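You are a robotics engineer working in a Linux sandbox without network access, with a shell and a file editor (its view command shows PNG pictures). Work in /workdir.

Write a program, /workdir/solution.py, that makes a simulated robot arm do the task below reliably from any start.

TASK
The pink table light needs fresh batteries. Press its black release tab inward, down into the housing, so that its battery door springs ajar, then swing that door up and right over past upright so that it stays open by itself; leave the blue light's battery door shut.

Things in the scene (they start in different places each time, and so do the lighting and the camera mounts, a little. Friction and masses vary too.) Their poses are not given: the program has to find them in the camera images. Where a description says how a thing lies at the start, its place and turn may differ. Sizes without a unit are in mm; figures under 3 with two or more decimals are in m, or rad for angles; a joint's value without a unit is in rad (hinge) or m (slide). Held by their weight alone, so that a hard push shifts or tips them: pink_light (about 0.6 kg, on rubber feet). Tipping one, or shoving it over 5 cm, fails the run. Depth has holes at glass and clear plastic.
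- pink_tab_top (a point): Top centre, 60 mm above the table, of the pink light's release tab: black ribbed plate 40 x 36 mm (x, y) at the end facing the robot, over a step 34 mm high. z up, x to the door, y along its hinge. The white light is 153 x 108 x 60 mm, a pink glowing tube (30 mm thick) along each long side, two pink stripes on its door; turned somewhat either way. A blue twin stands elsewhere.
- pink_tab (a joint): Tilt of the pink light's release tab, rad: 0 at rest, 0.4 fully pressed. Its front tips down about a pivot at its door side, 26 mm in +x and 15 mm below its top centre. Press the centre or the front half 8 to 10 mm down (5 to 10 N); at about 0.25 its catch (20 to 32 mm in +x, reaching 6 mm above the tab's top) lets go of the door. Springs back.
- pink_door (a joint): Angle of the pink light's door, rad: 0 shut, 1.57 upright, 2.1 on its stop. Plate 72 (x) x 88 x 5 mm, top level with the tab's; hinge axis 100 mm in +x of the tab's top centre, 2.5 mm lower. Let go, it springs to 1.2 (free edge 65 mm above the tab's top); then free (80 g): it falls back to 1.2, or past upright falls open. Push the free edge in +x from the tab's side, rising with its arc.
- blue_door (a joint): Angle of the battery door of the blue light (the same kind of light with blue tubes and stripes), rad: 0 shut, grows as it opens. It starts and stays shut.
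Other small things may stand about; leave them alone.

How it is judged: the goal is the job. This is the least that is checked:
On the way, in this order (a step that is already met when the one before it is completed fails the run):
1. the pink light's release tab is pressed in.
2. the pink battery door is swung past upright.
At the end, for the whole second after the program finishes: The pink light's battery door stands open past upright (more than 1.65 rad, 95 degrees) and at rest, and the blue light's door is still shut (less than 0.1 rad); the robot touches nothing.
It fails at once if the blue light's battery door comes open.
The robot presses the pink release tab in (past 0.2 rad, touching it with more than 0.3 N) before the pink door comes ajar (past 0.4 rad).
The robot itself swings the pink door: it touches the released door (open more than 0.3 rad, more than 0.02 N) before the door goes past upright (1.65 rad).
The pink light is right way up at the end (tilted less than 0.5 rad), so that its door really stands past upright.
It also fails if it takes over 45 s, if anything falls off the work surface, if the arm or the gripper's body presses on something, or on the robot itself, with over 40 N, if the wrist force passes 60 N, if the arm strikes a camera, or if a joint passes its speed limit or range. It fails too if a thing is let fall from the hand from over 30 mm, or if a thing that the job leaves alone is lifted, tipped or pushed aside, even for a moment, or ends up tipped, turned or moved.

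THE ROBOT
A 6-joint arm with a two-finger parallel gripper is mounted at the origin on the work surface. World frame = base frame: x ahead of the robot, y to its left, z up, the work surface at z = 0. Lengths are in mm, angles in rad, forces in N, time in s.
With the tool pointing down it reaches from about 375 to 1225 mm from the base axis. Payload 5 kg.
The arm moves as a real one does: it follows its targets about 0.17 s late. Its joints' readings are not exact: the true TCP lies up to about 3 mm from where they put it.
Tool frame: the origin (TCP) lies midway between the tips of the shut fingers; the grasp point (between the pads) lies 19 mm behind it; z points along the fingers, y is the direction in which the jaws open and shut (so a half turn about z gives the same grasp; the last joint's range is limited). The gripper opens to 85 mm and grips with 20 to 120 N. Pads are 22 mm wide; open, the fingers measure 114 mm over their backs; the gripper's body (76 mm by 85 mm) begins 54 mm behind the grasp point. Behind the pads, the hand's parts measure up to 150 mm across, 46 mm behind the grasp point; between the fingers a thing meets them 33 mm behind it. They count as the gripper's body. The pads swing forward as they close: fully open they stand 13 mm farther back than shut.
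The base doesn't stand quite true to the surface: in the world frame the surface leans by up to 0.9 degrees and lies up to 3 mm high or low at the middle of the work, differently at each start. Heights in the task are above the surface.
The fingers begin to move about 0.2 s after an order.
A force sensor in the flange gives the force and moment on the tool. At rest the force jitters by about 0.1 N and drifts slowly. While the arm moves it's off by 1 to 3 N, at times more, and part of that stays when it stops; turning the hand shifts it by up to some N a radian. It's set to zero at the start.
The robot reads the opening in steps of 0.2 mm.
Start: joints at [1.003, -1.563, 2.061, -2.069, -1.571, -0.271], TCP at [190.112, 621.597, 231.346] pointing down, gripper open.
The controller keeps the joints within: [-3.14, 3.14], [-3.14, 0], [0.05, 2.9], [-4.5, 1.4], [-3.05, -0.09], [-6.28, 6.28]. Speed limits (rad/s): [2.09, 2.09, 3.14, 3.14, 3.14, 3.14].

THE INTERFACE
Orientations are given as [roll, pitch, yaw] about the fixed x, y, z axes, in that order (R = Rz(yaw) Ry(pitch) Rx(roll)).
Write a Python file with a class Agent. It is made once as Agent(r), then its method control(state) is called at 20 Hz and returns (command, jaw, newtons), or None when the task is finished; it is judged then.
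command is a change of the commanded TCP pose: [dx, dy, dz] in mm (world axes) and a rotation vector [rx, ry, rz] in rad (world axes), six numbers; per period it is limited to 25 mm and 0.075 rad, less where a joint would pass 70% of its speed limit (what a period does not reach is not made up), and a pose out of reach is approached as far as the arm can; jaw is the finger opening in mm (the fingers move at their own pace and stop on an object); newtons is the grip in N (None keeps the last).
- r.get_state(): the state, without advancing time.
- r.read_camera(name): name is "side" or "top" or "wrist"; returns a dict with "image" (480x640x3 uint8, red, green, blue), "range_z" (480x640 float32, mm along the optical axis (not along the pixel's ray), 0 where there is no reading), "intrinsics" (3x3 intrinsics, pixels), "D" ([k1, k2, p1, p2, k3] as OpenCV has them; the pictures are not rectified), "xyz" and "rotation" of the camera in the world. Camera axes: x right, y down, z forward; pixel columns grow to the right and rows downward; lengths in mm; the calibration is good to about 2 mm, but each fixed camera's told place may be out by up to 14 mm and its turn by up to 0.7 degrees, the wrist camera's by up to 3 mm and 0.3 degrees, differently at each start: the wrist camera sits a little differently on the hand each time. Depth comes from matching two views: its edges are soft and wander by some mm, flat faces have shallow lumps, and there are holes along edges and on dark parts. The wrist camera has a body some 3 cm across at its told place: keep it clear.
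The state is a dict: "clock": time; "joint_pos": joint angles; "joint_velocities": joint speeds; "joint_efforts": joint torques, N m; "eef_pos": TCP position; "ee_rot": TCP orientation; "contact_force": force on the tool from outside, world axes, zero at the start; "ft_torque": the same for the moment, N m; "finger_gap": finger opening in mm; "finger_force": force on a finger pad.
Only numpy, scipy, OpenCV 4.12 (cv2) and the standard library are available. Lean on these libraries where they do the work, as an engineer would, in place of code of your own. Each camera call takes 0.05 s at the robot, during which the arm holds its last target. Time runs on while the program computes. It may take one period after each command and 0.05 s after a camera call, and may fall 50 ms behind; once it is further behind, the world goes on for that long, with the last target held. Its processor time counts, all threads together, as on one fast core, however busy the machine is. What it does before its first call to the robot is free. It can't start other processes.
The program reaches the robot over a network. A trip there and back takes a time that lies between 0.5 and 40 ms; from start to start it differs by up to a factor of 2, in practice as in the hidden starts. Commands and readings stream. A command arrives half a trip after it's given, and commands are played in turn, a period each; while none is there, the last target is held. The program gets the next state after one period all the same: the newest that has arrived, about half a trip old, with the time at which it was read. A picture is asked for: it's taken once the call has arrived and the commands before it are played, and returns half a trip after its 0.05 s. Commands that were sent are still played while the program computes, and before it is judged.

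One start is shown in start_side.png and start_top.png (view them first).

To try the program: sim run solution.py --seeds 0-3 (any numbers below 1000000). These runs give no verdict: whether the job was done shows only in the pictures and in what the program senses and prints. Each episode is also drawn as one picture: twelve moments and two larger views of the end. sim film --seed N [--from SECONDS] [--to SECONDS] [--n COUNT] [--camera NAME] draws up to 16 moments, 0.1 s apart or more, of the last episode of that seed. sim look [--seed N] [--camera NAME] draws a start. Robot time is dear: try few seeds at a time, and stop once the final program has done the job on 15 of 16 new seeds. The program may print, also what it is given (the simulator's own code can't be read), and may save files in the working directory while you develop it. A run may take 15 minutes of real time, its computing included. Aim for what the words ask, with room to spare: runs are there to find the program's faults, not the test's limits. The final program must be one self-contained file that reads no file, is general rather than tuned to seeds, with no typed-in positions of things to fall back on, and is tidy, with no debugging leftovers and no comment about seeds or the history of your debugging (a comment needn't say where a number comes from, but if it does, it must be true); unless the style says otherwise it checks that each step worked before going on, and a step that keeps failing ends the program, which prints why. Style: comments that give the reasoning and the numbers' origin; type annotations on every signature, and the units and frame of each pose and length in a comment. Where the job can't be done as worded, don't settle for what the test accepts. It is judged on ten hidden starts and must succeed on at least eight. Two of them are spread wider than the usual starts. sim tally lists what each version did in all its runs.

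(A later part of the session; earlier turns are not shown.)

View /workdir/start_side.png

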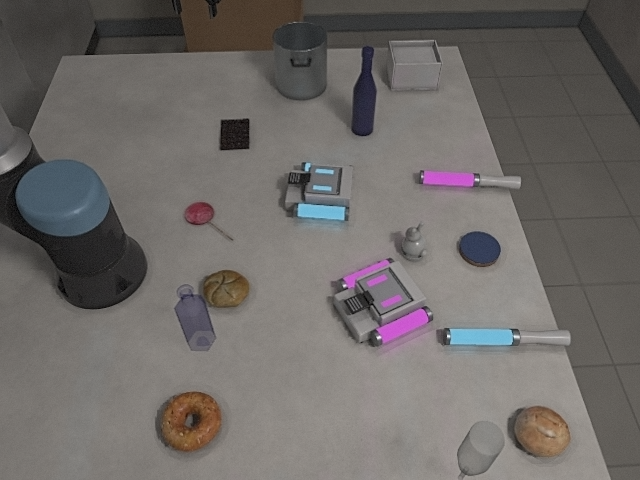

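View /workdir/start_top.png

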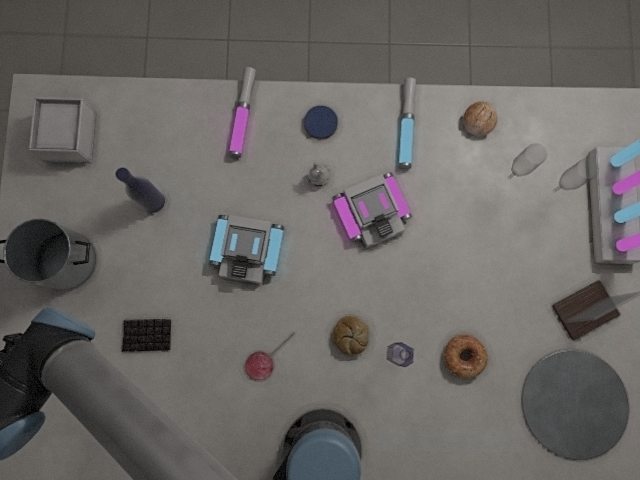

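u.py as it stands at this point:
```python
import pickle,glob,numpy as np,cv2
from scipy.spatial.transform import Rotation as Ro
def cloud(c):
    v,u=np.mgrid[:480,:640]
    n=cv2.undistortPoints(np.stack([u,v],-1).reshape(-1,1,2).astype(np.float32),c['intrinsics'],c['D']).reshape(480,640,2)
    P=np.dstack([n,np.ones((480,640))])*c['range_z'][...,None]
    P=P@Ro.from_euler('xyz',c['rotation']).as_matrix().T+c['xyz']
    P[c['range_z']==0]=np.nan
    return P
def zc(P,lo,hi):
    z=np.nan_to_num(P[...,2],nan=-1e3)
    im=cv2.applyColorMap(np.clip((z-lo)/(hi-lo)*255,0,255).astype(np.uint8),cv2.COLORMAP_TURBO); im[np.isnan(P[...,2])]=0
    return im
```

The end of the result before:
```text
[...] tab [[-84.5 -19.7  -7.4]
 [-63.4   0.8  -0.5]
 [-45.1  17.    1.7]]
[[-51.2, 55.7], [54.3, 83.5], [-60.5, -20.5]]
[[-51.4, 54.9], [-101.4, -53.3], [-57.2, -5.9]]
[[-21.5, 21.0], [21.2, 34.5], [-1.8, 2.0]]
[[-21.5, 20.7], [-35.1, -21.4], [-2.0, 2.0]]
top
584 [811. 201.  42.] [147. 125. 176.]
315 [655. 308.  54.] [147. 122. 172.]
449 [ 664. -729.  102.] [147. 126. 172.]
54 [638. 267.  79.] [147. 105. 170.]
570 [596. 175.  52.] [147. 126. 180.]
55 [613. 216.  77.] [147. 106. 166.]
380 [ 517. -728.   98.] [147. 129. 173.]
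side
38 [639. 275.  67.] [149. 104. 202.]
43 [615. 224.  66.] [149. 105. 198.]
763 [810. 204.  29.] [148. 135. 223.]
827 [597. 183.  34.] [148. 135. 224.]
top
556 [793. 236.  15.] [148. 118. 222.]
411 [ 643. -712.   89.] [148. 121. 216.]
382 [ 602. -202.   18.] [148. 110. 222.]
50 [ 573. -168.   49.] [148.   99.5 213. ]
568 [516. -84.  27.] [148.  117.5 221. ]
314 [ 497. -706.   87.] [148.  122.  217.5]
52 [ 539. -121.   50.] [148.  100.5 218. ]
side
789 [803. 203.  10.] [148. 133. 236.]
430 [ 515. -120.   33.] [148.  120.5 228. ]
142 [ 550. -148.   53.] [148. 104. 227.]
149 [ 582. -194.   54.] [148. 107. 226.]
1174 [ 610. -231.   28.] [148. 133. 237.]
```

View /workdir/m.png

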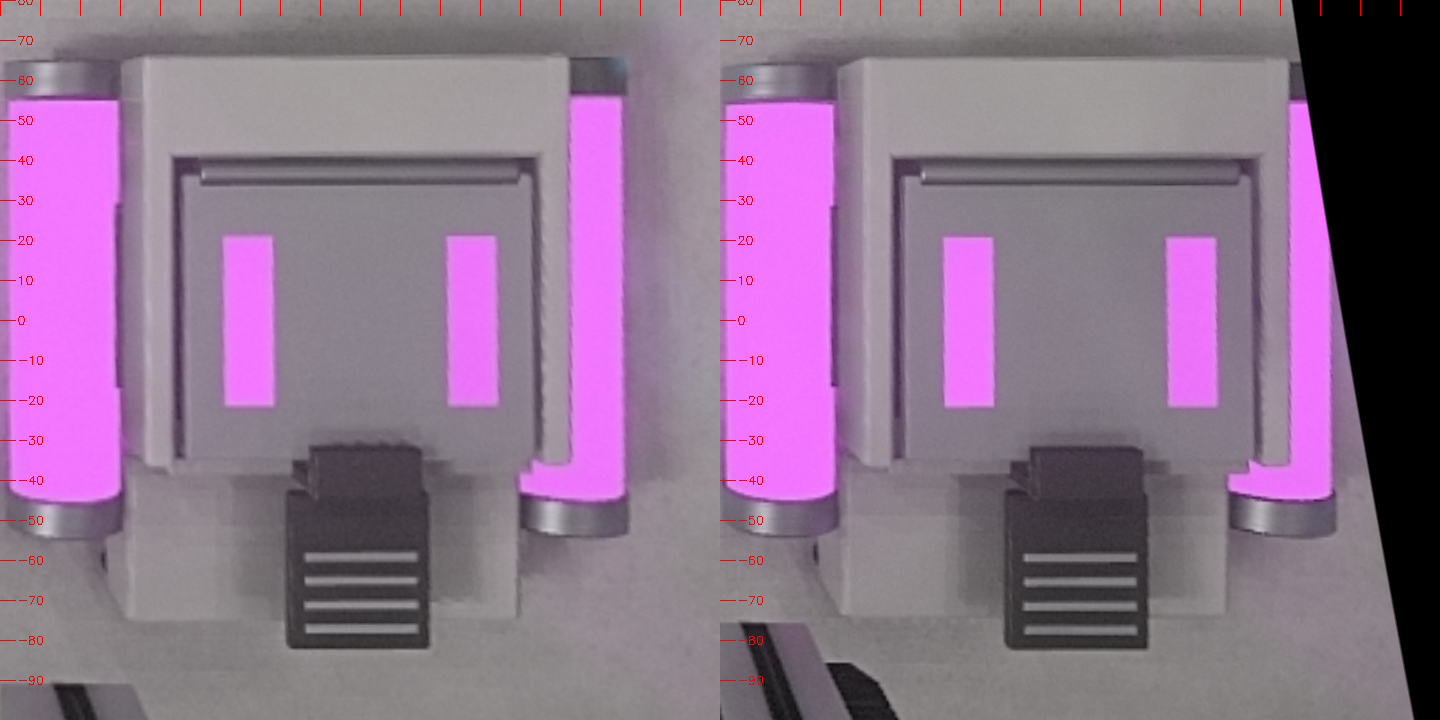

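```bash
cd /workdir; cat > solution.py <<'E'
"""Open the battery door of the pink table light.

1. A fixed camera finds the light: two pink tubes with pink stripes between them.
2. The wrist camera refines its pose from the stripes on the door.
3. The shut fingers press the release tab, guided by the force sensor.
4. The side of the fingers pushes the door's free edge along its arc, past upright.
After 3 and after 4 the wrist camera measures the door's angle.

Units: mm, rad, N, s. Frames:
  world  the robot's base frame.
  light  origin at the top centre of the pink tab, x to the door, y along the hinge, z up.
The hand points straight down throughout, so its pose is a TCP position and a yaw.
"""
from collections.abc import Callable, Generator
from dataclasses import dataclass
from itertools import combinations
from typing import Any

import cv2
import numpy as np
from scipy.spatial.transform import Rotation

# A routine yields one command per period ([dx, dy, dz] mm, rotation vector rad; world axes).
Routine = Generator[np.ndarray, None, Any]

# ---- The light, from the task's description (mm, light frame) ----
HINGE_X, HINGE_Z = 100.0, -2.5
DOOR_LENGTH = 72.0
DOOR_HALF_THICKNESS = 2.5
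DOOR_AJAR = 1.2              # rad, where the released door rests

# ---- The light, measured in wrist camera pictures (mm, light frame) ----
STRIPE_X = 62.5              # middle of the stripes; the tubes' middle is within 3 mm of it
STRIPE_SPACING = 56.0
STRIPE_LENGTH = 42.0
TUBE_SPACING = 138.0         # the tubes are about 105 mm long
# OpenCV HSV. The glowing parts measure hue 147 to 149 and saturation 100 to 137.
PINK_LOW, PINK_HIGH = (138, 75, 90), (160, 255, 255)

# ---- Motion ----
PERIOD = 0.05                # s
SETTLE_TIME = 0.5            # s, about three times the arm's lag of 0.17 s
TRAVEL_SPEED = 340.0         # mm/s at the peak; the interface cuts off at 500
LOCAL_SPEED = 180.0          # mm/s at the peak, near the light
TURN_SPEED = 1.0             # rad/s at the peak; the interface cuts off at 1.5
TRAVEL_Z = 380.0             # mm, world: the tallest thing seen, a bottle, is about 300 mm
PAD_HALF_WIDTH = 11.0        # mm, along the tool's x
GRIP = 40.0                  # N, keeps the shut fingers together
# TCP positions for the wrist camera (mm, light frame). The camera sits at tool (68, -23, -143),
# so y = -23 puts it over the light's centre line and the fingers to one side of the picture.
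LOCATE_VIEW = np.array([15.0, -23.0, 160.0])
# From here it sees the door's face about 60 degrees off its normal, both ajar and fully open.
DOOR_VIEW = np.array([60.0, -23.0, 150.0])

# ---- Pressing (mm, light frame) ----
# The pads then cover x = -18 to 4: on the tab's front half, and 8 mm clear of the catch,
# which swings forward to x = 12 when the tab is fully pressed.
PRESS_X = -7.0
PRESS_START_Z = 10.0         # above the tab by more than the camera's and the arm's errors
PRESS_LOWEST_Z = -18.0       # the 10 mm stroke plus those errors
PRESS_SPEED = 8.0            # mm/s: the lag adds under 2 mm of travel after a stop
PRESS_STROKE = 10.0          # the task asks for 8 to 10 mm
TOUCH_FORCE = 1.5            # N, well above the sensor's jitter
PRESS_FORCE = 11.0           # N, just over the 5 to 10 N that the tab needs

# ---- Swinging ----
EDGE_OVERLAP = 18.0          # mm of finger below the door's free edge: half a pad's length
SWING_LEAD = 20.0            # mm between fingers and door before the push
SWING_END = 1.9              # rad: well past upright, yet 12 mm of travel short of the stop
SWING_SPEED = 40.0           # mm/s at the peak
SWING_FORCE = 6.0            # N: the 80 g door needs under 1 N, so this much is a jam
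DOOR_RELEASED = 0.8          # rad, between shut and ajar
DOOR_OPEN = 1.8              # rad, between upright (1.57) and the stop (2.1)

ATTEMPTS = 3                 # for each step
DEADLINE = 38.0              # s: an attempt begun later could not end within the 45 s


class StepFailed(Exception):
    """A step can't be completed; the message says why."""


@dataclass(frozen=True)
class Frame:
    """An upright frame."""

    origin: np.ndarray       # mm, world
    yaw: float               # rad, about world z

    @property
    def axes(self) -> np.ndarray:
        """The frame's axes as columns, in the world."""
        return Rotation.from_euler("z", self.yaw).as_matrix()

    def to_world(self, points: np.ndarray) -> np.ndarray:
        """Points (mm) from this frame to the world."""
        return points @ self.axes.T + self.origin

    def from_world(self, points: np.ndarray) -> np.ndarray:
        """Points (mm) from the world to this frame."""
        return (points - self.origin) @ self.axes


@dataclass(frozen=True)
class Blob:
    """A connected pink patch."""

    centre: np.ndarray       # mm, world
    length: float            # mm, its longer side seen from above


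class View:
    """One colour and depth picture with its camera's calibration."""

    def __init__(self, shot: dict[str, Any]) -> None:
        self.hsv = cv2.cvtColor(shot["image"], cv2.COLOR_RGB2HSV)
        self.depth = shot["range_z"]                     # mm along the optical axis
        self.intrinsics = np.asarray(shot["intrinsics"], float)
        self.distortion = np.asarray(shot["D"], float)
        self.position = np.asarray(shot["xyz"], float)   # mm, world
        self.axes = Rotation.from_euler("xyz", shot["rotation"]).as_matrix()

    def points(self, mask: np.ndarray) -> np.ndarray:
        """The points (N x 3, mm, world) of the masked pixels that have a depth."""
        rows, cols = np.nonzero(mask & (self.depth > 0))
        if rows.size == 0:
            return np.empty((0, 3))
        pixels = np.column_stack([cols, rows]).astype(np.float32)[:, None]
        rays = cv2.undistortPoints(pixels, self.intrinsics, self.distortion)[:, 0]
        in_camera = np.column_stack([rays, np.ones(len(rays))]) * self.depth[rows, cols, None]
        return in_camera @ self.axes.T + self.position

    def brightness(self, points: np.ndarray) -> float:
        """Median brightness (0 to 255) where the points (N x 3, mm, world) appear."""
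        in_camera = (points - self.position) @ self.axes
        pixels, _ = cv2.projectPoints(in_camera, np.zeros(3), np.zeros(3),
                                      self.intrinsics, self.distortion)
        values = cv2.remap(self.hsv, pixels.astype(np.float32), None, cv2.INTER_NEAREST,
                           borderMode=cv2.BORDER_REPLICATE)
        return float(np.median(values[..., 2]))

    def pink_blobs(self) -> list[Blob]:
        """The pink patches; a stripe covers about 50 pixels even in the farthest camera."""
        count, labels, stats, _ = cv2.connectedComponentsWithStats(
            cv2.inRange(self.hsv, PINK_LOW, PINK_HIGH))
        blobs = []
        for label in range(1, count):
            if stats[label, cv2.CC_STAT_AREA] < 15:
                continue
            points = self.points(labels == label)
            if len(points) >= 10:
                sides = cv2.minAreaRect(points[:, :2].astype(np.float32))[1]
                blobs.append(Blob(points.mean(axis=0), max(sides)))
        return blobs


def light_frame(view: View, door_middle: np.ndarray, across: np.ndarray) -> Frame | None:
    """The light's frame from the stripes' midpoint (mm, world) and a world vector along the hinge.

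    The pink parts look alike from both ends; the black tab tells which end is which.
    None if neither end is clearly darker than the white housing at the other.
    """
    # Samples over the tab and its catch, 6 mm or more inside their sides (mm, light frame).
    patch = np.array([[x, y, 0.0] for x in range(-10, 23, 2) for y in range(-8, 9, 2)])
    ends = []
    for sign in (1.0, -1.0):
        yaw = float(np.arctan2(-sign * across[0], sign * across[1]))
        frame = Frame(door_middle - STRIPE_X * np.array([np.cos(yaw), np.sin(yaw), 0.0]), yaw)
        ends.append((view.brightness(frame.to_world(patch)), frame))
    (dark, frame), (bright, _) = sorted(ends, key=lambda end: end[0])
    return frame if dark < 0.8 * bright else None


def spacing(a: Blob, b: Blob) -> float:
    """Horizontal distance between two blobs, mm."""
    return float(np.linalg.norm((a.centre - b.centre)[:2]))


def find_light(view: View) -> Frame | None:
    """The light's frame, to some 20 mm, from a fixed camera.

    Loose glow sticks have the same pink, but only the light has stripes between two tubes.
    """
    blobs = view.pink_blobs()
    tubes = [blob for blob in blobs if blob.length > 1.6 * STRIPE_LENGTH]
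    small = [blob for blob in blobs if blob.length <= 1.6 * STRIPE_LENGTH]
    for a, b in sorted(combinations(tubes, 2), key=lambda pair: abs(spacing(*pair) - TUBE_SPACING)):
        if abs(spacing(a, b) - TUBE_SPACING) > 30.0:
            break
        middle = (a.centre + b.centre) / 2
        # A stripe lies 28 mm from the middle, a tube 69 mm.
        stripes = [s.centre for s in small if np.linalg.norm((s.centre - middle)[:2]) < 48.0]
        if stripes:
            middle[2] = np.mean(stripes, axis=0)[2]
            return light_frame(view, middle, a.centre - b.centre)
    return None


def refine_light(view: View, guess: Frame) -> Frame | None:
    """The light's frame, to a few mm, from the two stripes of its shut door seen close up."""
    expected = guess.to_world(np.array([STRIPE_X, 0.0, 0.0]))   # mm, world
    stripes = [blob for blob in view.pink_blobs()
               if abs(blob.length - STRIPE_LENGTH) < 8.0
               and np.linalg.norm(blob.centre - expected) < 100.0]
    for a, b in combinations(stripes, 2):
        if abs(spacing(a, b) - STRIPE_SPACING) < 5.0 and abs(a.centre[2] - b.centre[2]) < 5.0:
            return light_frame(view, (a.centre + b.centre) / 2, a.centre - b.centre)
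    return None


def door_angle(view: View, light: Frame) -> float | None:
    """The door's angle (rad) from the depth points in its sweep; None if it isn't seen."""
    x, y, z = light.from_world(view.points(np.ones(view.depth.shape, bool))).T
    radius = np.hypot(x - HINGE_X, z - HINGE_Z)   # mm from the hinge axis
    # Inside the door's soft edges, and beyond the housing, which ends 29 mm behind the hinge.
    swept = (np.abs(y) < 35.0) & (radius > 35.0) & (radius < 65.0)
    enough = 200   # pixels; the door gives some thousands
    raised = swept & (z > 10.0)
    if np.count_nonzero(raised) > enough:
        return float(np.median(np.arctan2(z[raised] - HINGE_Z, HINGE_X - x[raised])))
    if np.count_nonzero(swept & (np.abs(z) < 5.0) & (x < HINGE_X)) > enough:
        return 0.0
    return None


def swing_point(angle: float) -> np.ndarray:
    """The TCP position (mm, light frame) at which the fingers hold the door at `angle` (rad)."""
    height = DOOR_LENGTH * np.sin(angle) - EDGE_OVERLAP   # fingertips above the hinge, mm
    # Up to upright the free edge rests on the fingers' side; beyond, the tips touch the plate.
    radius = DOOR_LENGTH if angle < np.pi / 2 else height / np.sin(angle)
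    x = HINGE_X - radius * np.cos(angle) - DOOR_HALF_THICKNESS - PAD_HALF_WIDTH
    return np.array([x, 0.0, HINGE_Z + height])


def wrap(angle: float) -> float:
    """The same angle (rad) within -pi to pi."""
    return (angle + np.pi) % (2 * np.pi) - np.pi


def smooth_fractions(length: float, speed: float, turn: float = 0.0) -> np.ndarray:
    """Minimum-jerk progress (0 to 1), one value a period, for `length` mm and `turn` rad.

    This profile peaks at 1.875 times its mean speed; the peak is held to `speed` mm/s.
    """
    duration = max(1.875 * length / speed, 1.875 * abs(turn) / TURN_SPEED, 0.4)
    t = np.linspace(0.0, 1.0, int(np.ceil(duration / PERIOD)) + 1)[1:]
    return t ** 3 * (10 - 15 * t + 6 * t ** 2)


class Agent:
    """Runs the job as one routine, a command at a time."""

    def __init__(self, r: Any) -> None:
        self.robot = r
        self.state: dict[str, Any] = r.get_state()
        self.target = np.array(self.state["eef_pos"], float)   # commanded TCP, mm, world
        self.yaw = float(self.state["ee_rot"][2])              # commanded yaw, rad, world
        self.job = self.open_battery_door()

    def control(self, state: dict[str, Any]) -> tuple[np.ndarray, float, float] | None:
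        """The next command, with the fingers shut; None once the job has ended."""
        self.state = state
        try:
            return next(self.job), 0.0, GRIP
        except StopIteration:
            return None
        except StepFailed as reason:
            print(f"Stopped: {reason}.")
            return None

    # ---- The job ----

    def open_battery_door(self) -> Routine:
        """All the steps, each checked before the next."""
        light = self.survey()
        yield from self.travel(light.to_world(LOCATE_VIEW), light.yaw)

        for _ in range(ATTEMPTS):
            self.check_time("pressing the tab")
            light = yield from self.locate(light)
            yield from self.press_tab(light)
            angle = yield from self.inspect_door(light)
            if angle > DOOR_RELEASED:
                break
        else:
            raise StepFailed(f"the door was still shut after {ATTEMPTS} presses")

        for _ in range(ATTEMPTS):
            self.check_time("swinging the door")
            yield from self.swing_door(light, min(angle, DOOR_AJAR))
            angle = yield from self.inspect_door(light)
            if angle > DOOR_OPEN:
                print(f"Done: the pink door stands open at {angle:.2f} rad.")
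                return
        raise StepFailed(f"the door stood at {angle:.2f} rad after {ATTEMPTS} pushes")

    def check_time(self, step: str) -> None:
        """End the job if there is no time left for the step."""
        if self.state["clock"] > DEADLINE:
            raise StepFailed(f"no time is left for {step}")

    def survey(self) -> Frame:
        """The light's rough frame, from the top camera or else the side one."""
        for camera in ("top", "side") * ATTEMPTS:
            light = find_light(View(self.robot.read_camera(camera)))
            if light is not None:
                return light
        raise StepFailed("neither fixed camera shows the pink light")

    def locate(self, guess: Frame) -> Routine:
        """Returns the light's exact frame. Each new try looks from higher up, to see more."""
        for attempt in range(ATTEMPTS):
            viewpoint = LOCATE_VIEW + [0.0, 0.0, 40.0 * attempt]   # mm, light frame
            view = yield from self.look_from(guess, viewpoint)
            light = refine_light(view, guess)
            if light is not None:
                return light
        raise StepFailed("the wrist camera doesn't show the pink door's stripes and the tab")

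    def inspect_door(self, light: Frame) -> Routine:
        """Returns the door's angle (rad). Each new try looks from farther behind the hinge."""
        for attempt in range(ATTEMPTS):
            viewpoint = DOOR_VIEW + [30.0 * attempt, 0.0, 0.0]   # mm, light frame
            view = yield from self.look_from(light, viewpoint)
            angle = door_angle(view, light)
            if angle is not None:
                return angle
        raise StepFailed("the wrist camera doesn't show the pink door")

    def press_tab(self, light: Frame) -> Routine:
        """Press until the tab has made its stroke or meets its stop, then rise clear."""
        yield from self.move(light, np.array([PRESS_X, 0.0, PRESS_START_Z]))
        yield from self.hold(SETTLE_TIME)
        unloaded = yield from self.mean_force()   # the sensor keeps an offset after each move

        touch_z = None   # TCP height at first contact, mm, world
        while self.target[2] - light.origin[2] > PRESS_LOWEST_Z:
            force = self.state["contact_force"][2] - unloaded[2]
            if touch_z is None and force > TOUCH_FORCE:
                touch_z = self.state["eef_pos"][2]
            stroke = 0.0 if touch_z is None else touch_z - self.target[2]
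            if force > PRESS_FORCE or stroke > PRESS_STROKE:
                break
            yield self.step_to(self.target - [0.0, 0.0, PRESS_SPEED * PERIOD], self.yaw)
        yield from self.hold(SETTLE_TIME)   # lets the door rise past the catch

        # Straight up, until the fingertips are above all that the door can reach.
        yield from self.move(light, np.array([PRESS_X, 0.0, DOOR_LENGTH + 20.0]))

    def swing_door(self, light: Frame, start_angle: float) -> Routine:
        """Push the door from `start_angle` (rad) to where it falls open, then rise clear."""
        arc = np.array([swing_point(angle) for angle in np.linspace(start_angle, SWING_END, 20)])
        path = np.vstack([arc[0] - [SWING_LEAD, 0.0, 0.0], arc])   # mm, light frame
        clear_z = DOOR_LENGTH + 20.0                               # mm, light frame
        yield from self.move(light, np.array([path[0, 0], 0.0, clear_z]))
        yield from self.move(light, path[0])
        yield from self.hold(SETTLE_TIME)
        unloaded = yield from self.mean_force()

        def jammed() -> bool:
            return bool(np.linalg.norm(self.state["contact_force"] - unloaded) > SWING_FORCE)

        yield from self.follow(light.to_world(path), light.yaw, SWING_SPEED, jammed)
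        if not jammed():
            yield from self.hold(SETTLE_TIME)

        # Back as well as up, so that the fingers leave the plate without rubbing on it.
        x = light.from_world(self.target)[0]
        yield from self.move(light, np.array([x - SWING_LEAD, 0.0, clear_z]))

    # ---- Motion and sensing ----

    def step_to(self, position: np.ndarray, yaw: float) -> np.ndarray:
        """The command that takes the commanded pose to `position` (mm) and `yaw` (rad), world."""
        command = np.r_[position - self.target, 0.0, 0.0, wrap(yaw - self.yaw)]
        self.target, self.yaw = position, yaw
        return command

    def hold(self, seconds: float) -> Routine:
        """Keep the commanded pose."""
        for _ in range(round(seconds / PERIOD)):
            yield np.zeros(6)

    def follow(self, waypoints: np.ndarray, yaw: float, speed: float,
               stop: Callable[[], bool] | None = None) -> Routine:
        """Move smoothly through `waypoints` (N x 3, mm, world) while turning to `yaw` (rad, world).

        `speed` is the peak in mm/s. The move ends early once `stop` is true.
        """
        path = np.vstack([self.target, waypoints])
        along = np.r_[0.0, np.cumsum(np.linalg.norm(np.diff(path, axis=0), axis=1))]   # mm
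        start_yaw, turn = self.yaw, wrap(yaw - self.yaw)
        for fraction in smooth_fractions(along[-1], speed, turn):
            if stop is not None and stop():
                return
            position = np.array([np.interp(fraction * along[-1], along, axis) for axis in path.T])
            yield self.step_to(position, start_yaw + fraction * turn)

    def move(self, frame: Frame, position: np.ndarray) -> Routine:
        """Move straight to `position` (mm, in `frame`), the jaws lined up with the frame's y."""
        yield from self.follow(frame.to_world(position)[None], frame.yaw, LOCAL_SPEED)

    def travel(self, goal: np.ndarray, yaw: float) -> Routine:
        """Go over the clutter to `goal` (mm, world) and `yaw` (rad, world).

        The way curves round the base, since a straight one could pass inside the arm's reach.
        """
        start = self.target
        yield from self.follow(np.array([[start[0], start[1], TRAVEL_Z]]), self.yaw, TRAVEL_SPEED)
        radii = np.linspace(np.hypot(*start[:2]), np.hypot(*goal[:2]), 30)
        bearings = np.linspace(np.arctan2(start[1], start[0]), np.arctan2(goal[1], goal[0]), 30)
        arc = np.column_stack([radii * np.cos(bearings), radii * np.sin(bearings),
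                               np.full(30, TRAVEL_Z)])
        yield from self.follow(arc[1:], yaw, TRAVEL_SPEED)
        yield from self.follow(goal[None], yaw, TRAVEL_SPEED)

    def look_from(self, frame: Frame, position: np.ndarray) -> Routine:
        """Returns the wrist camera's view with the TCP at rest at `position` (mm, in `frame`)."""
        yield from self.move(frame, position)
        yield from self.hold(SETTLE_TIME)
        # The controller doesn't make up motion that it has cut, so take over where the arm is.
        self.target = np.array(self.state["eef_pos"], float)
        self.yaw = float(self.state["ee_rot"][2])
        return View(self.robot.read_camera("wrist"))

    def mean_force(self) -> Routine:
        """Returns the force on the tool (N, world axes), averaged over four periods at rest."""
        samples = []
        for _ in range(4):
            samples.append(np.array(self.state["contact_force"]))
            yield np.zeros(6)
        return np.mean(samples, axis=0)
E
cat > tail.py <<'E'

import pickle,time
_A=Agent
class _R:
    def __init__(s,r,l): s.r=r;s.l=l
    def get_state(s): return s.r.get_state()
    def read_camera(s,n):
        c=s.r.read_camera(n);s.l.append((n,c));return c
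class Agent(_A):
    def __init__(s,r):
        s.shots=[];s.log=[];s.ph='';s.light=None
        super().__init__(_R(r,s.shots))
    def control(s,st):
        c=super().control(st)
        s.log.append((s.ph,st,s.target.copy()))
        if c is None: pickle.dump((s.shots,s.log,(s.light.origin,s.light.yaw) if s.light else None),open(f'/workdir/d/r_{time.time_ns()}.pkl','wb'))
        return c
    def survey(s):
        l=super().survey();print('coarse',l);return l
    def locate(s,g):
        l=yield from super().locate(g);print('fine',l);s.light=l;return l
    def inspect_door(s,l):
        s.ph='insp';a=yield from super().inspect_door(l);print('door',a,s.state['clock']);return a
    def press_tab(s,l):
        s.ph='press';yield from super().press_tab(l)
    def swing_door(s,l,a):
        s.ph='swing';yield from super().swing_door(l,a)
E
cat > show.py <<'E'
from u import *
import sys
sh,log,(o,yaw)=pickle.load(open(sorted(glob.glob('d/r_*'))[int(sys.argv[1])],'rb'))
R=Ro.from_euler('z',yaw).as_matrix()
np.set_printoptions(suppress=True,precision=1)
for ph,st,t in log:
    p=(st['eef_pos']-o)@R
    if (ph=='press' and p[2]<10.5) or (ph=='swing' and p[2]<53 and int(st['clock']*20)%2): print(ph,round(st['clock'],2),p,(t-o)@R,st['contact_force']@R)
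E
cat solution.py tail.py > dev.py; sim run dev.py --seeds 1; python3 show.py -1
```

```text
seed 1: ran (24.86 s)
  peaks (forces smoothed over 0.04 s; joint_speed as a share of its limit): {'wrist_N': 5.7, 'joint_speed': 0.27}
  printed:
    coarse Frame(origin=array([ 507.52886787, -178.55225242,   49.51169081]), yaw=0.6113263128189674)
    fine Frame(origin=array([ 516.59375332, -201.2612174 ,   62.44127508]), yaw=0.6260114549804646)
    door 1.296590452229512 16.2583
    door 2.109578219284944 23.5083
    Done: the pink door stands open at 2.11 rad.
seed 1 drawn, picture: /workdir/pics/film_4_1.png
1 run
press 9.91 [-6.9  0.  10.4] [-7.  0. 10.] [-2.9  1.3 -0.1]
press 9.96 [-7.   0.  10.2] [-7.  0. 10.] [-2.9  1.1 -0.1]
press 10.01 [-7.   0.  10.1] [-7.  0. 10.] [-2.7  1.1 -0.3]
press 10.06 [-7.  0. 10.] [-7.  0. 10.] [-2.7  1.1 -0.1]
press 10.11 [-7. -0. 10.] [-7.  0. 10.] [-2.9  1.2  0.2]
press 10.16 [-7. -0. 10.] [-7.  0. 10.] [-2.8  0.8  0. ]
press 10.21 [-7. -0. 10.] [-7.  0. 10.] [-2.6  1.1  0.1]
press 10.26 [-7. -0. 10.] [-7.  0. 10.] [-2.5  1.  -0.1]
press 10.31 [-7. -0. 10.] [-7.  0. 10.] [-2.7  1.1 -0.1]
press 10.36 [-7.  0. 10.] [-7.  0. 10.] [-2.7  1.  -0.1]
press 10.41 [-7. -0. 10.] [-7.  0. 10.] [-2.5  1.   0.1]
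press 10.46 [-7.  0. 10.] [-7.   0.   9.6] [-2.6  1.  -0.1]
press 10.51 [-7.  0. 10.] [-7.   0.   9.2] [-2.5  0.9  0.1]
press 10.56 [-7.  -0.   9.9] [-7.   0.   8.8] [-2.7  0.9 -0.1]
press 10.61 [-7.  -0.   9.8] [-7.   0.   8.4] [-2.3  0.7 -0.3]
press 10.66 [-7.   0.   9.5] [-7.  0.  8.] [-2.5  0.9  0.1]
press 10.71 [-7.  -0.   9.2] [-7.   0.   7.6] [-2.4  0.7  0. ]
press 10.76 [-7.  -0.   8.8] [-7.   0.   7.2] [-2.5  0.7 -0.2]
press 10.81 [-7.  -0.   8.4] [-7.   0.   6.8] [-2.4  0.7  0.1]
press 10.86 [-7.  -0.   8.1] [-7.   0.   6.4] [-1.7  0.9  0.4]
press 10.91 [-7.   0.   7.6] [-7.  0.  6.] [-1.7  0.7  0.3]
press 10.96 [-7.  -0.   7.2] [-7.   0.   5.6] [-1.8  0.9  0.3]
press 11.01 [-7.  -0.   6.9] [-7.   0.   5.2] [-2.   0.8  0. ]
press 11.06 [-7.  -0.   6.4] [-7.   0.   4.8] [-1.9  1.1  0.1]
press 11.11 [-7.  0.  6.] [-7.   0.   4.4] [-1.8  1.  -0. ]
press 11.16 [-7.   0.   5.6] [-7.  0.  4.] [-1.9  0.7 -0.3]
press 11.21 [-7.   0.   5.2] [-7.   0.   3.6] [-2.3  0.7  0.3]
press 11.26 [-7.   0.   4.9] [-7.   0.   3.2] [-2.2  0.6  0.1]
press 11.31 [-7.  -0.   4.5] [-7.   0.   2.8] [-2.3  0.7 -0. ]
press 11.36 [-7.  0.  4.] [-7.   0.   2.4] [-1.9  0.6  0.1]
press 11.41 [-7.  -0.   3.7] [-7.  0.  2.] [-2.   0.5 -0.1]
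press 11.46 [-7.  -0.   3.3] [-7.   0.   1.6] [-2.2  0.6  0.4]
press 11.51 [-7.  -0.   2.9] [-7.   0.   1.2] [-2.   0.1  0.1]
press 11.56 [-7.   0.   2.4] [-7.   0.   0.8] [-2.1  0.6  0.3]
press 11.61 [-7.  0.  2.] [-7.   0.   0.4] [-2.2  0.9  0. ]
press 11.66 [-7.  -0.   1.7] [-7.  0. -0.] [-2.4  0.4  0.2]
press 11.71 [-7.   0.   1.2] [-7.   0.  -0.4] [-2.4  0.4 -0.2]
press 11.76 [-7.   0.   0.9] [-7.   0.  -0.8] [-2.   0.6 -0.2]
press 11.81 [-7.   0.   0.5] [-7.   0.  -1.2] [-2.5  0.9 -0.3]
press 11.86 [-7.  0.  0.] [-7.   0.  -1.6] [-2.7  0.6  0.2]
press 11.91 [-7.  -0.  -0.3] [-7.  0. -2.] [-2.3  0.7  0.1]
press 11.96 [-7.   0.  -0.8] [-7.   0.  -2.4] [-2.3  0.4  0.4]
press 12.01 [-7.  -0.  -1.2] [-7.   0.  -2.8] [-2.3  0.   0.1]
press 12.06 [-7.  -0.  -1.5] [-7.   0.  -3.2] [-4.7  1.1  2.8]
press 12.11 [-7.1 -0.1 -1.9] [-7.   0.  -3.6] [-6.5  1.5  3.5]
press 12.16 [-7.2 -0.1 -2.3] [-7.  0. -4.] [-6.4  1.6  4.3]
press 12.21 [-7.2 -0.1 -2.7] [-7.   0.  -4.4] [-6.3  1.5  4.2]
press 12.26 [-7.2 -0.1 -3.1] [-7.   0.  -4.8] [-6.3  1.7  4.2]
press 12.31 [-7.2 -0.2 -3.4] [-7.   0.  -5.2] [-6.4  1.3  4.4]
press 12.36 [-7.2 -0.2 -3.8] [-7.   0.  -5.6] [-6.5  1.1  4.2]
press 12.41 [-7.2 -0.2 -4.2] [-7.  0. -6.] [-6.8  1.1  4.4]
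press 12.46 [-7.2 -0.2 -4.6] [-7.   0.  -6.4] [-6.7  1.2  4.6]
press 12.51 [-7.1 -0.2 -5. ] [-7.   0.  -6.8] [-6.5  1.4  4.9]
press 12.56 [-7.2 -0.2 -5.4] [-7.   0.  -7.2] [-6.3  1.   4.5]
press 12.61 [-7.2 -0.2 -5.8] [-7.   0.  -7.6] [-6.2  1.5  4.5]
press 12.66 [-7.2 -0.2 -6.2] [-7.  0. -8.] [-6.5  1.7  4.6]
press 12.71 [-7.2 -0.2 -6.6] [-7.   0.  -8.4] [-6.4  1.3  4.7]
press 12.76 [-7.2 -0.2 -7. ] [-7.   0.  -8.8] [-6.7  1.7  4.5]
press 12.81 [-7.2 -0.2 -7.4] [-7.   0.  -9.2] [-6.5  1.6  3.8]
press 12.86 [-7.2 -0.2 -7.8] [-7.   0.  -9.6] [-6.3  1.4  3.9]
press 12.91 [-7.2 -0.2 -8.2] [ -7.   0. -10.] [-6.   1.   3.6]
press 12.96 [-7.2 -0.2 -8.6] [ -7.    0.  -10.4] [-6.   1.1  3.9]
press 13.01 [-7.2 -0.2 -9. ] [ -7.    0.  -10.8] [-6.7  0.5  4. ]
press 13.06 [-7.2 -0.2 -9.4] [ -7.    0.  -11.2] [-6.4  1.   3.8]
press 13.11 [-7.2 -0.2 -9.8] [ -7.    0.  -11.6] [-6.1  1.2  3.8]
press 13.16 [ -7.2  -0.2 -10.2] [ -7.    0.  -11.6] [-6.8  1.   3.7]
press 13.21 [ -7.2  -0.2 -10.6] [ -7.    0.  -11.6] [-6.6  1.1  4.2]
press 13.26 [ -7.2  -0.2 -11. ] [ -7.    0.  -11.6] [-6.   1.1  3.6]
press 13.31 [ -7.2  -0.2 -11.2] [ -7.    0.  -11.6] [-5.9  1.   3.7]
press 13.36 [ -7.2  -0.2 -11.3] [ -7.    0.  -11.6] [-6.   0.8  3.7]
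press 13.41 [ -7.2  -0.2 -11.4] [ -7.    0.  -11.6] [-6.2  0.8  3.6]
press 13.46 [ -7.2  -0.2 -11.4] [ -7.    0.  -11.6] [-5.8  0.9  3.9]
press 13.51 [ -7.2  -0.1 -11.5] [ -7.    0.  -11.6] [-5.9  1.1  4.1]
press 13.56 [ -7.2  -0.2 -11.5] [ -7.    0.  -11.6] [-5.9  1.   3.9]
press 13.61 [ -7.2  -0.2 -11.5] [ -7.    0.  -11.6] [-5.8  0.9  3.8]
press 13.66 [ -7.2  -0.2 -11.5] [ -7.    0.  -11.5] [-5.9  1.   3.8]
press 13.71 [ -7.1  -0.2 -11.5] [ -7.    0.  -10.9] [-5.6  1.   3.7]
press 13.76 [ -7.2  -0.2 -11.5] [-7.   0.  -9.5] [-5.7  1.   3.8]
press 13.81 [ -7.1  -0.2 -11.3] [-7.   0.  -6.9] [-5.2  0.6  3.2]
press 13.86 [ -7.1  -0.1 -11. ] [-7.   0.  -3.2] [-4.1  1.   2.2]
press 13.91 [ -7.1  -0.2 -10. ] [-7.   0.   1.8] [-2.4  0.4  1.1]
press 13.96 [-7.  -0.  -8.3] [-7.   0.   7.9] [-1.4  1.4  0.8]
press 14.01 [-7.   0.  -5.7] [-7.  0. 15.] [-1.6  0.2 -0.4]
press 14.06 [-7.   0.1 -2.1] [-7.   0.  22.9] [-2.   1.  -0.8]
press 14.11 [-7.   0.1  2.7] [-7.   0.  31.4] [-2.2  0.2 -0.7]
press 14.16 [-7.   0.   8.5] [-7.   0.  40.2] [-1.6  1.2  0.2]
swing 17.56 [40.4  0.1 52.8] [40.4 -0.  46.6] [-1.9  1.7 -1. ]
swing 17.66 [40.3  0.2 48.4] [40.4 -0.  46.6] [-2.6  1.3 -0.6]
swing 17.76 [40.4  0.1 47.1] [40.4 -0.  46.6] [-1.9  1.5 -0.1]
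swing 17.86 [40.4  0.  46.7] [40.4 -0.  46.6] [-1.5  1.4  0.5]
swing 17.96 [40.4  0.  46.6] [40.4 -0.  46.6] [-1.8  1.6  0.1]
swing 18.06 [40.4  0.  46.6] [40.4 -0.  46.6] [-1.8  1.4  0.4]
swing 18.16 [40.4  0.  46.6] [40.4 -0.  46.6] [-2.1  1.3  0.4]
swing 18.26 [40.4 -0.  46.6] [40.4 -0.  46.6] [-1.8  1.3  0.3]
swing 18.36 [40.4 -0.  46.6] [40.6 -0.  46.6] [-1.9  1.6  0.3]
swing 18.46 [40.5  0.  46.6] [40.9 -0.  46.6] [-2.3  1.3  0.6]
swing 18.56 [40.7  0.  46.6] [41.6  0.  46.6] [-2.4  1.3  0.2]
swing 18.66 [41.  -0.  46.6] [42.6  0.  46.6] [-2.1  1.   0.4]
swing 18.76 [41.7 -0.  46.6] [44.  -0.  46.6] [-2.3  0.6  0.2]
swing 18.86 [42.7 -0.  46.6] [45.8  0.  46.6] [-2.4  0.6  0.4]
swing 18.96 [44.  -0.  46.6] [47.9 -0.  46.6] [-2.5  0.1  0.1]
swing 19.06 [45.8 -0.  46.6] [50.5  0.  46.6] [-2.9  0.5 -0.4]
swing 19.16 [47.9 -0.  46.6] [53.4 -0.  46.6] [-3.3  0.8 -0.1]
swing 19.26 [50.4 -0.  46.6] [56.6 -0.  46.6] [-2.4  0.1 -0.2]
swing 19.36 [53.3 -0.  46.6] [60.1  0.  46.6] [-1.9  0.6 -0.5]
swing 19.46 [56.5 -0.  46.6] [63.6  0.  47.8] [-2.6  0.1  0. ]
swing 19.56 [59.9  0.  46.9] [67.3 -0.  48.9] [-2.5  0.6 -0.3]
swing 19.66 [63.4  0.  47.8] [71.1 -0.  49.8] [-3.2  1.5  0.3]
swing 19.76 [67.1 -0.  48.8] [75.   0.  50.6] [-3.3  0.6  0.5]
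swing 19.86 [70.8 -0.1 49.7] [78.9 -0.  51.1] [-3.4  0.4 -0.1]
swing 19.96 [74.7 -0.1 50.4] [82.7  0.  51.4] [-2.9  1.1  0.7]
swing 20.06 [78.5 -0.1 51. ] [86.3  0.  51.5] [-3.8  1.7  0.3]
swing 20.16 [82.3 -0.1 51.3] [89.6 -0.  51.4] [-2.5  1.3  0.6]
swing 20.26 [85.9 -0.  51.4] [92.7  0.  51. ] [-2.6  0.8 -0.2]
swing 20.36 [89.3 -0.1 51.3] [95.4 -0.  50.5] [-2.9  1.6 -0.1]
swing 20.46 [92.3 -0.1 51. ] [97.7  0.  49.9] [-2.4  0.3 -0.3]
swing 20.56 [95.  -0.  50.5] [99.6 -0.  49.3] [-2.8  0.4  0.4]
swing 20.66 [97.3 -0.  49.9] [101.    0.   48.8] [-3.2  0.   0.5]
swing 20.76 [99.2 -0.  49.4] [102.1   0.   48.3] [-3.3  0.7  0.6]
swing 20.86 [100.8   0.   48.8] [102.9   0.   48. ] [-2.9  0.6 -0.3]
swing 20.96 [101.9  -0.   48.4] [103.3   0.   47.8] [-2.4  1.  -0.2]
swing 21.06 [102.7  -0.   48.1] [103.6  -0.   47.7] [-2.7  0.6  0.2]
swing 21.16 [103.2   0.   47.8] [103.6  -0.   47.6] [-2.4  0.4 -0.3]
swing 21.26 [103.5   0.   47.7] [103.6   0.   47.6] [-2.3  0.5 -0.2]
swing 21.36 [103.6   0.   47.6] [103.6   0.   47.6] [-2.3  0.6 -0.3]
swing 21.46 [103.6  -0.   47.6] [103.6   0.   47.6] [-2.4  0.7  0.1]
swing 21.56 [103.6  -0.   47.6] [103.6   0.   47.6] [-2.3  0.5  0. ]
swing 21.66 [103.6   0.   47.6] [103.6   0.   47.6] [-2.3  0.6 -0. ]
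swing 21.76 [103.6   0.   47.6] [103.5  -0.   47.9] [-2.4  0.8  0.2]
swing 21.86 [103.6  -0.   47.7] [101.    0.   53.4] [-2.3  0.8  0.2]
swing 21.96 [102.9   0.1  49.1] [95.3 -0.  66.1] [-2.4  1.  -1.5]
```

View /workdir/pics/film_4_1.png

```bash
cd /workdir; sim film --seed 1 --from 12 --to 15 --n 12 --camera wrist;  python3 -c "
from u import *
sh,log,_=pickle.load(open(sorted(glob.glob('d/r_*'))[-1],'rb'))
cv2.imwrite('m.png',np.vstack([np.hstack([c['image'][...,::-1],zc(cloud(c),-10,150)]) for n,c in sh[1:]]))
"
```

View /workdir/m.png

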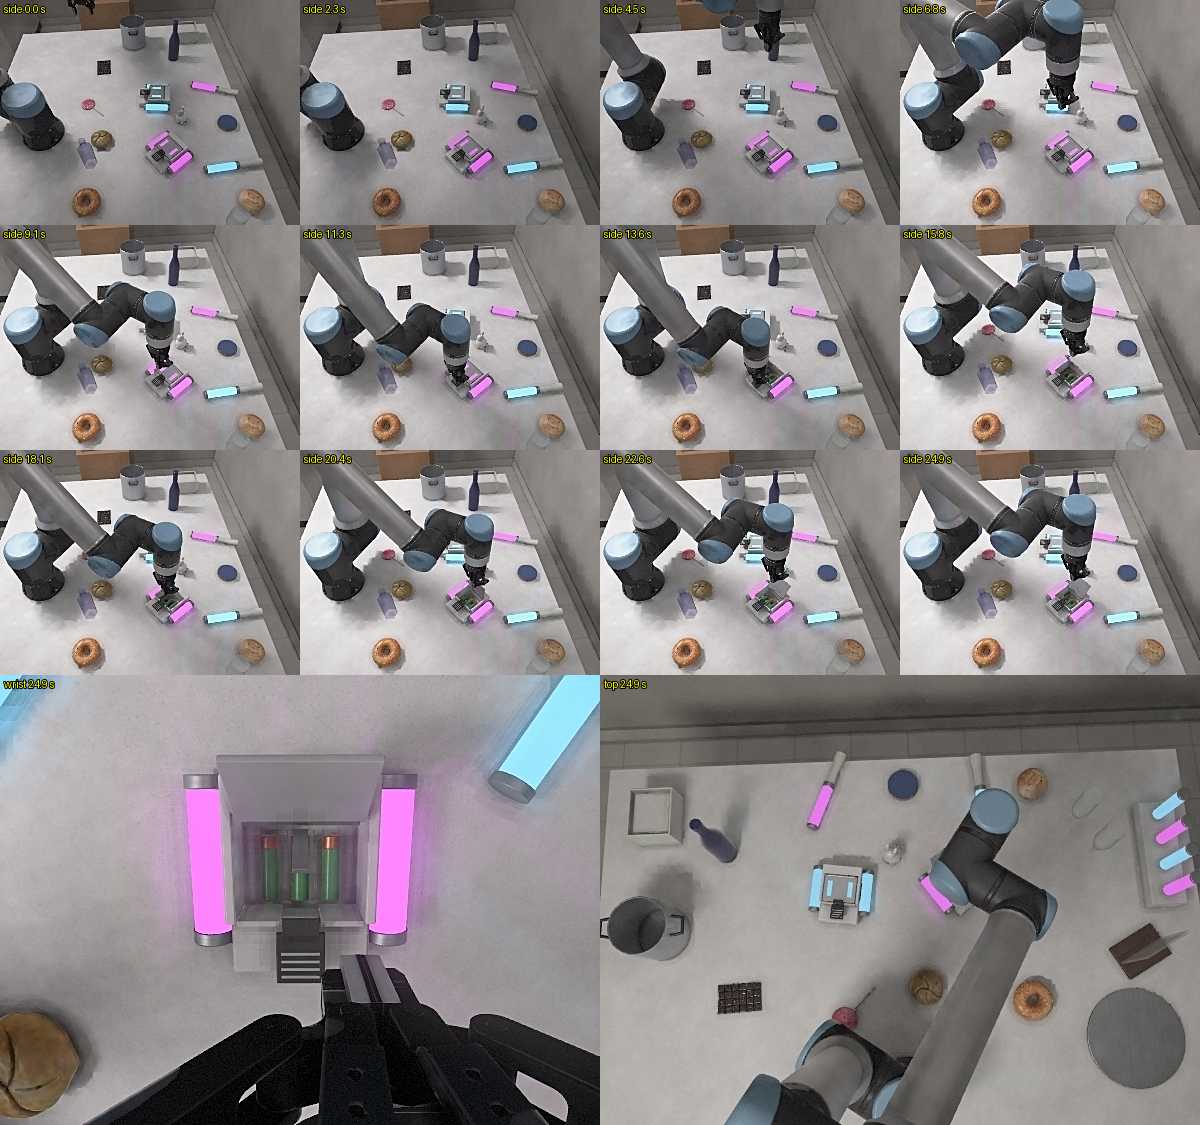

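```text
picture: /workdir/pics/part_0_1.png
```

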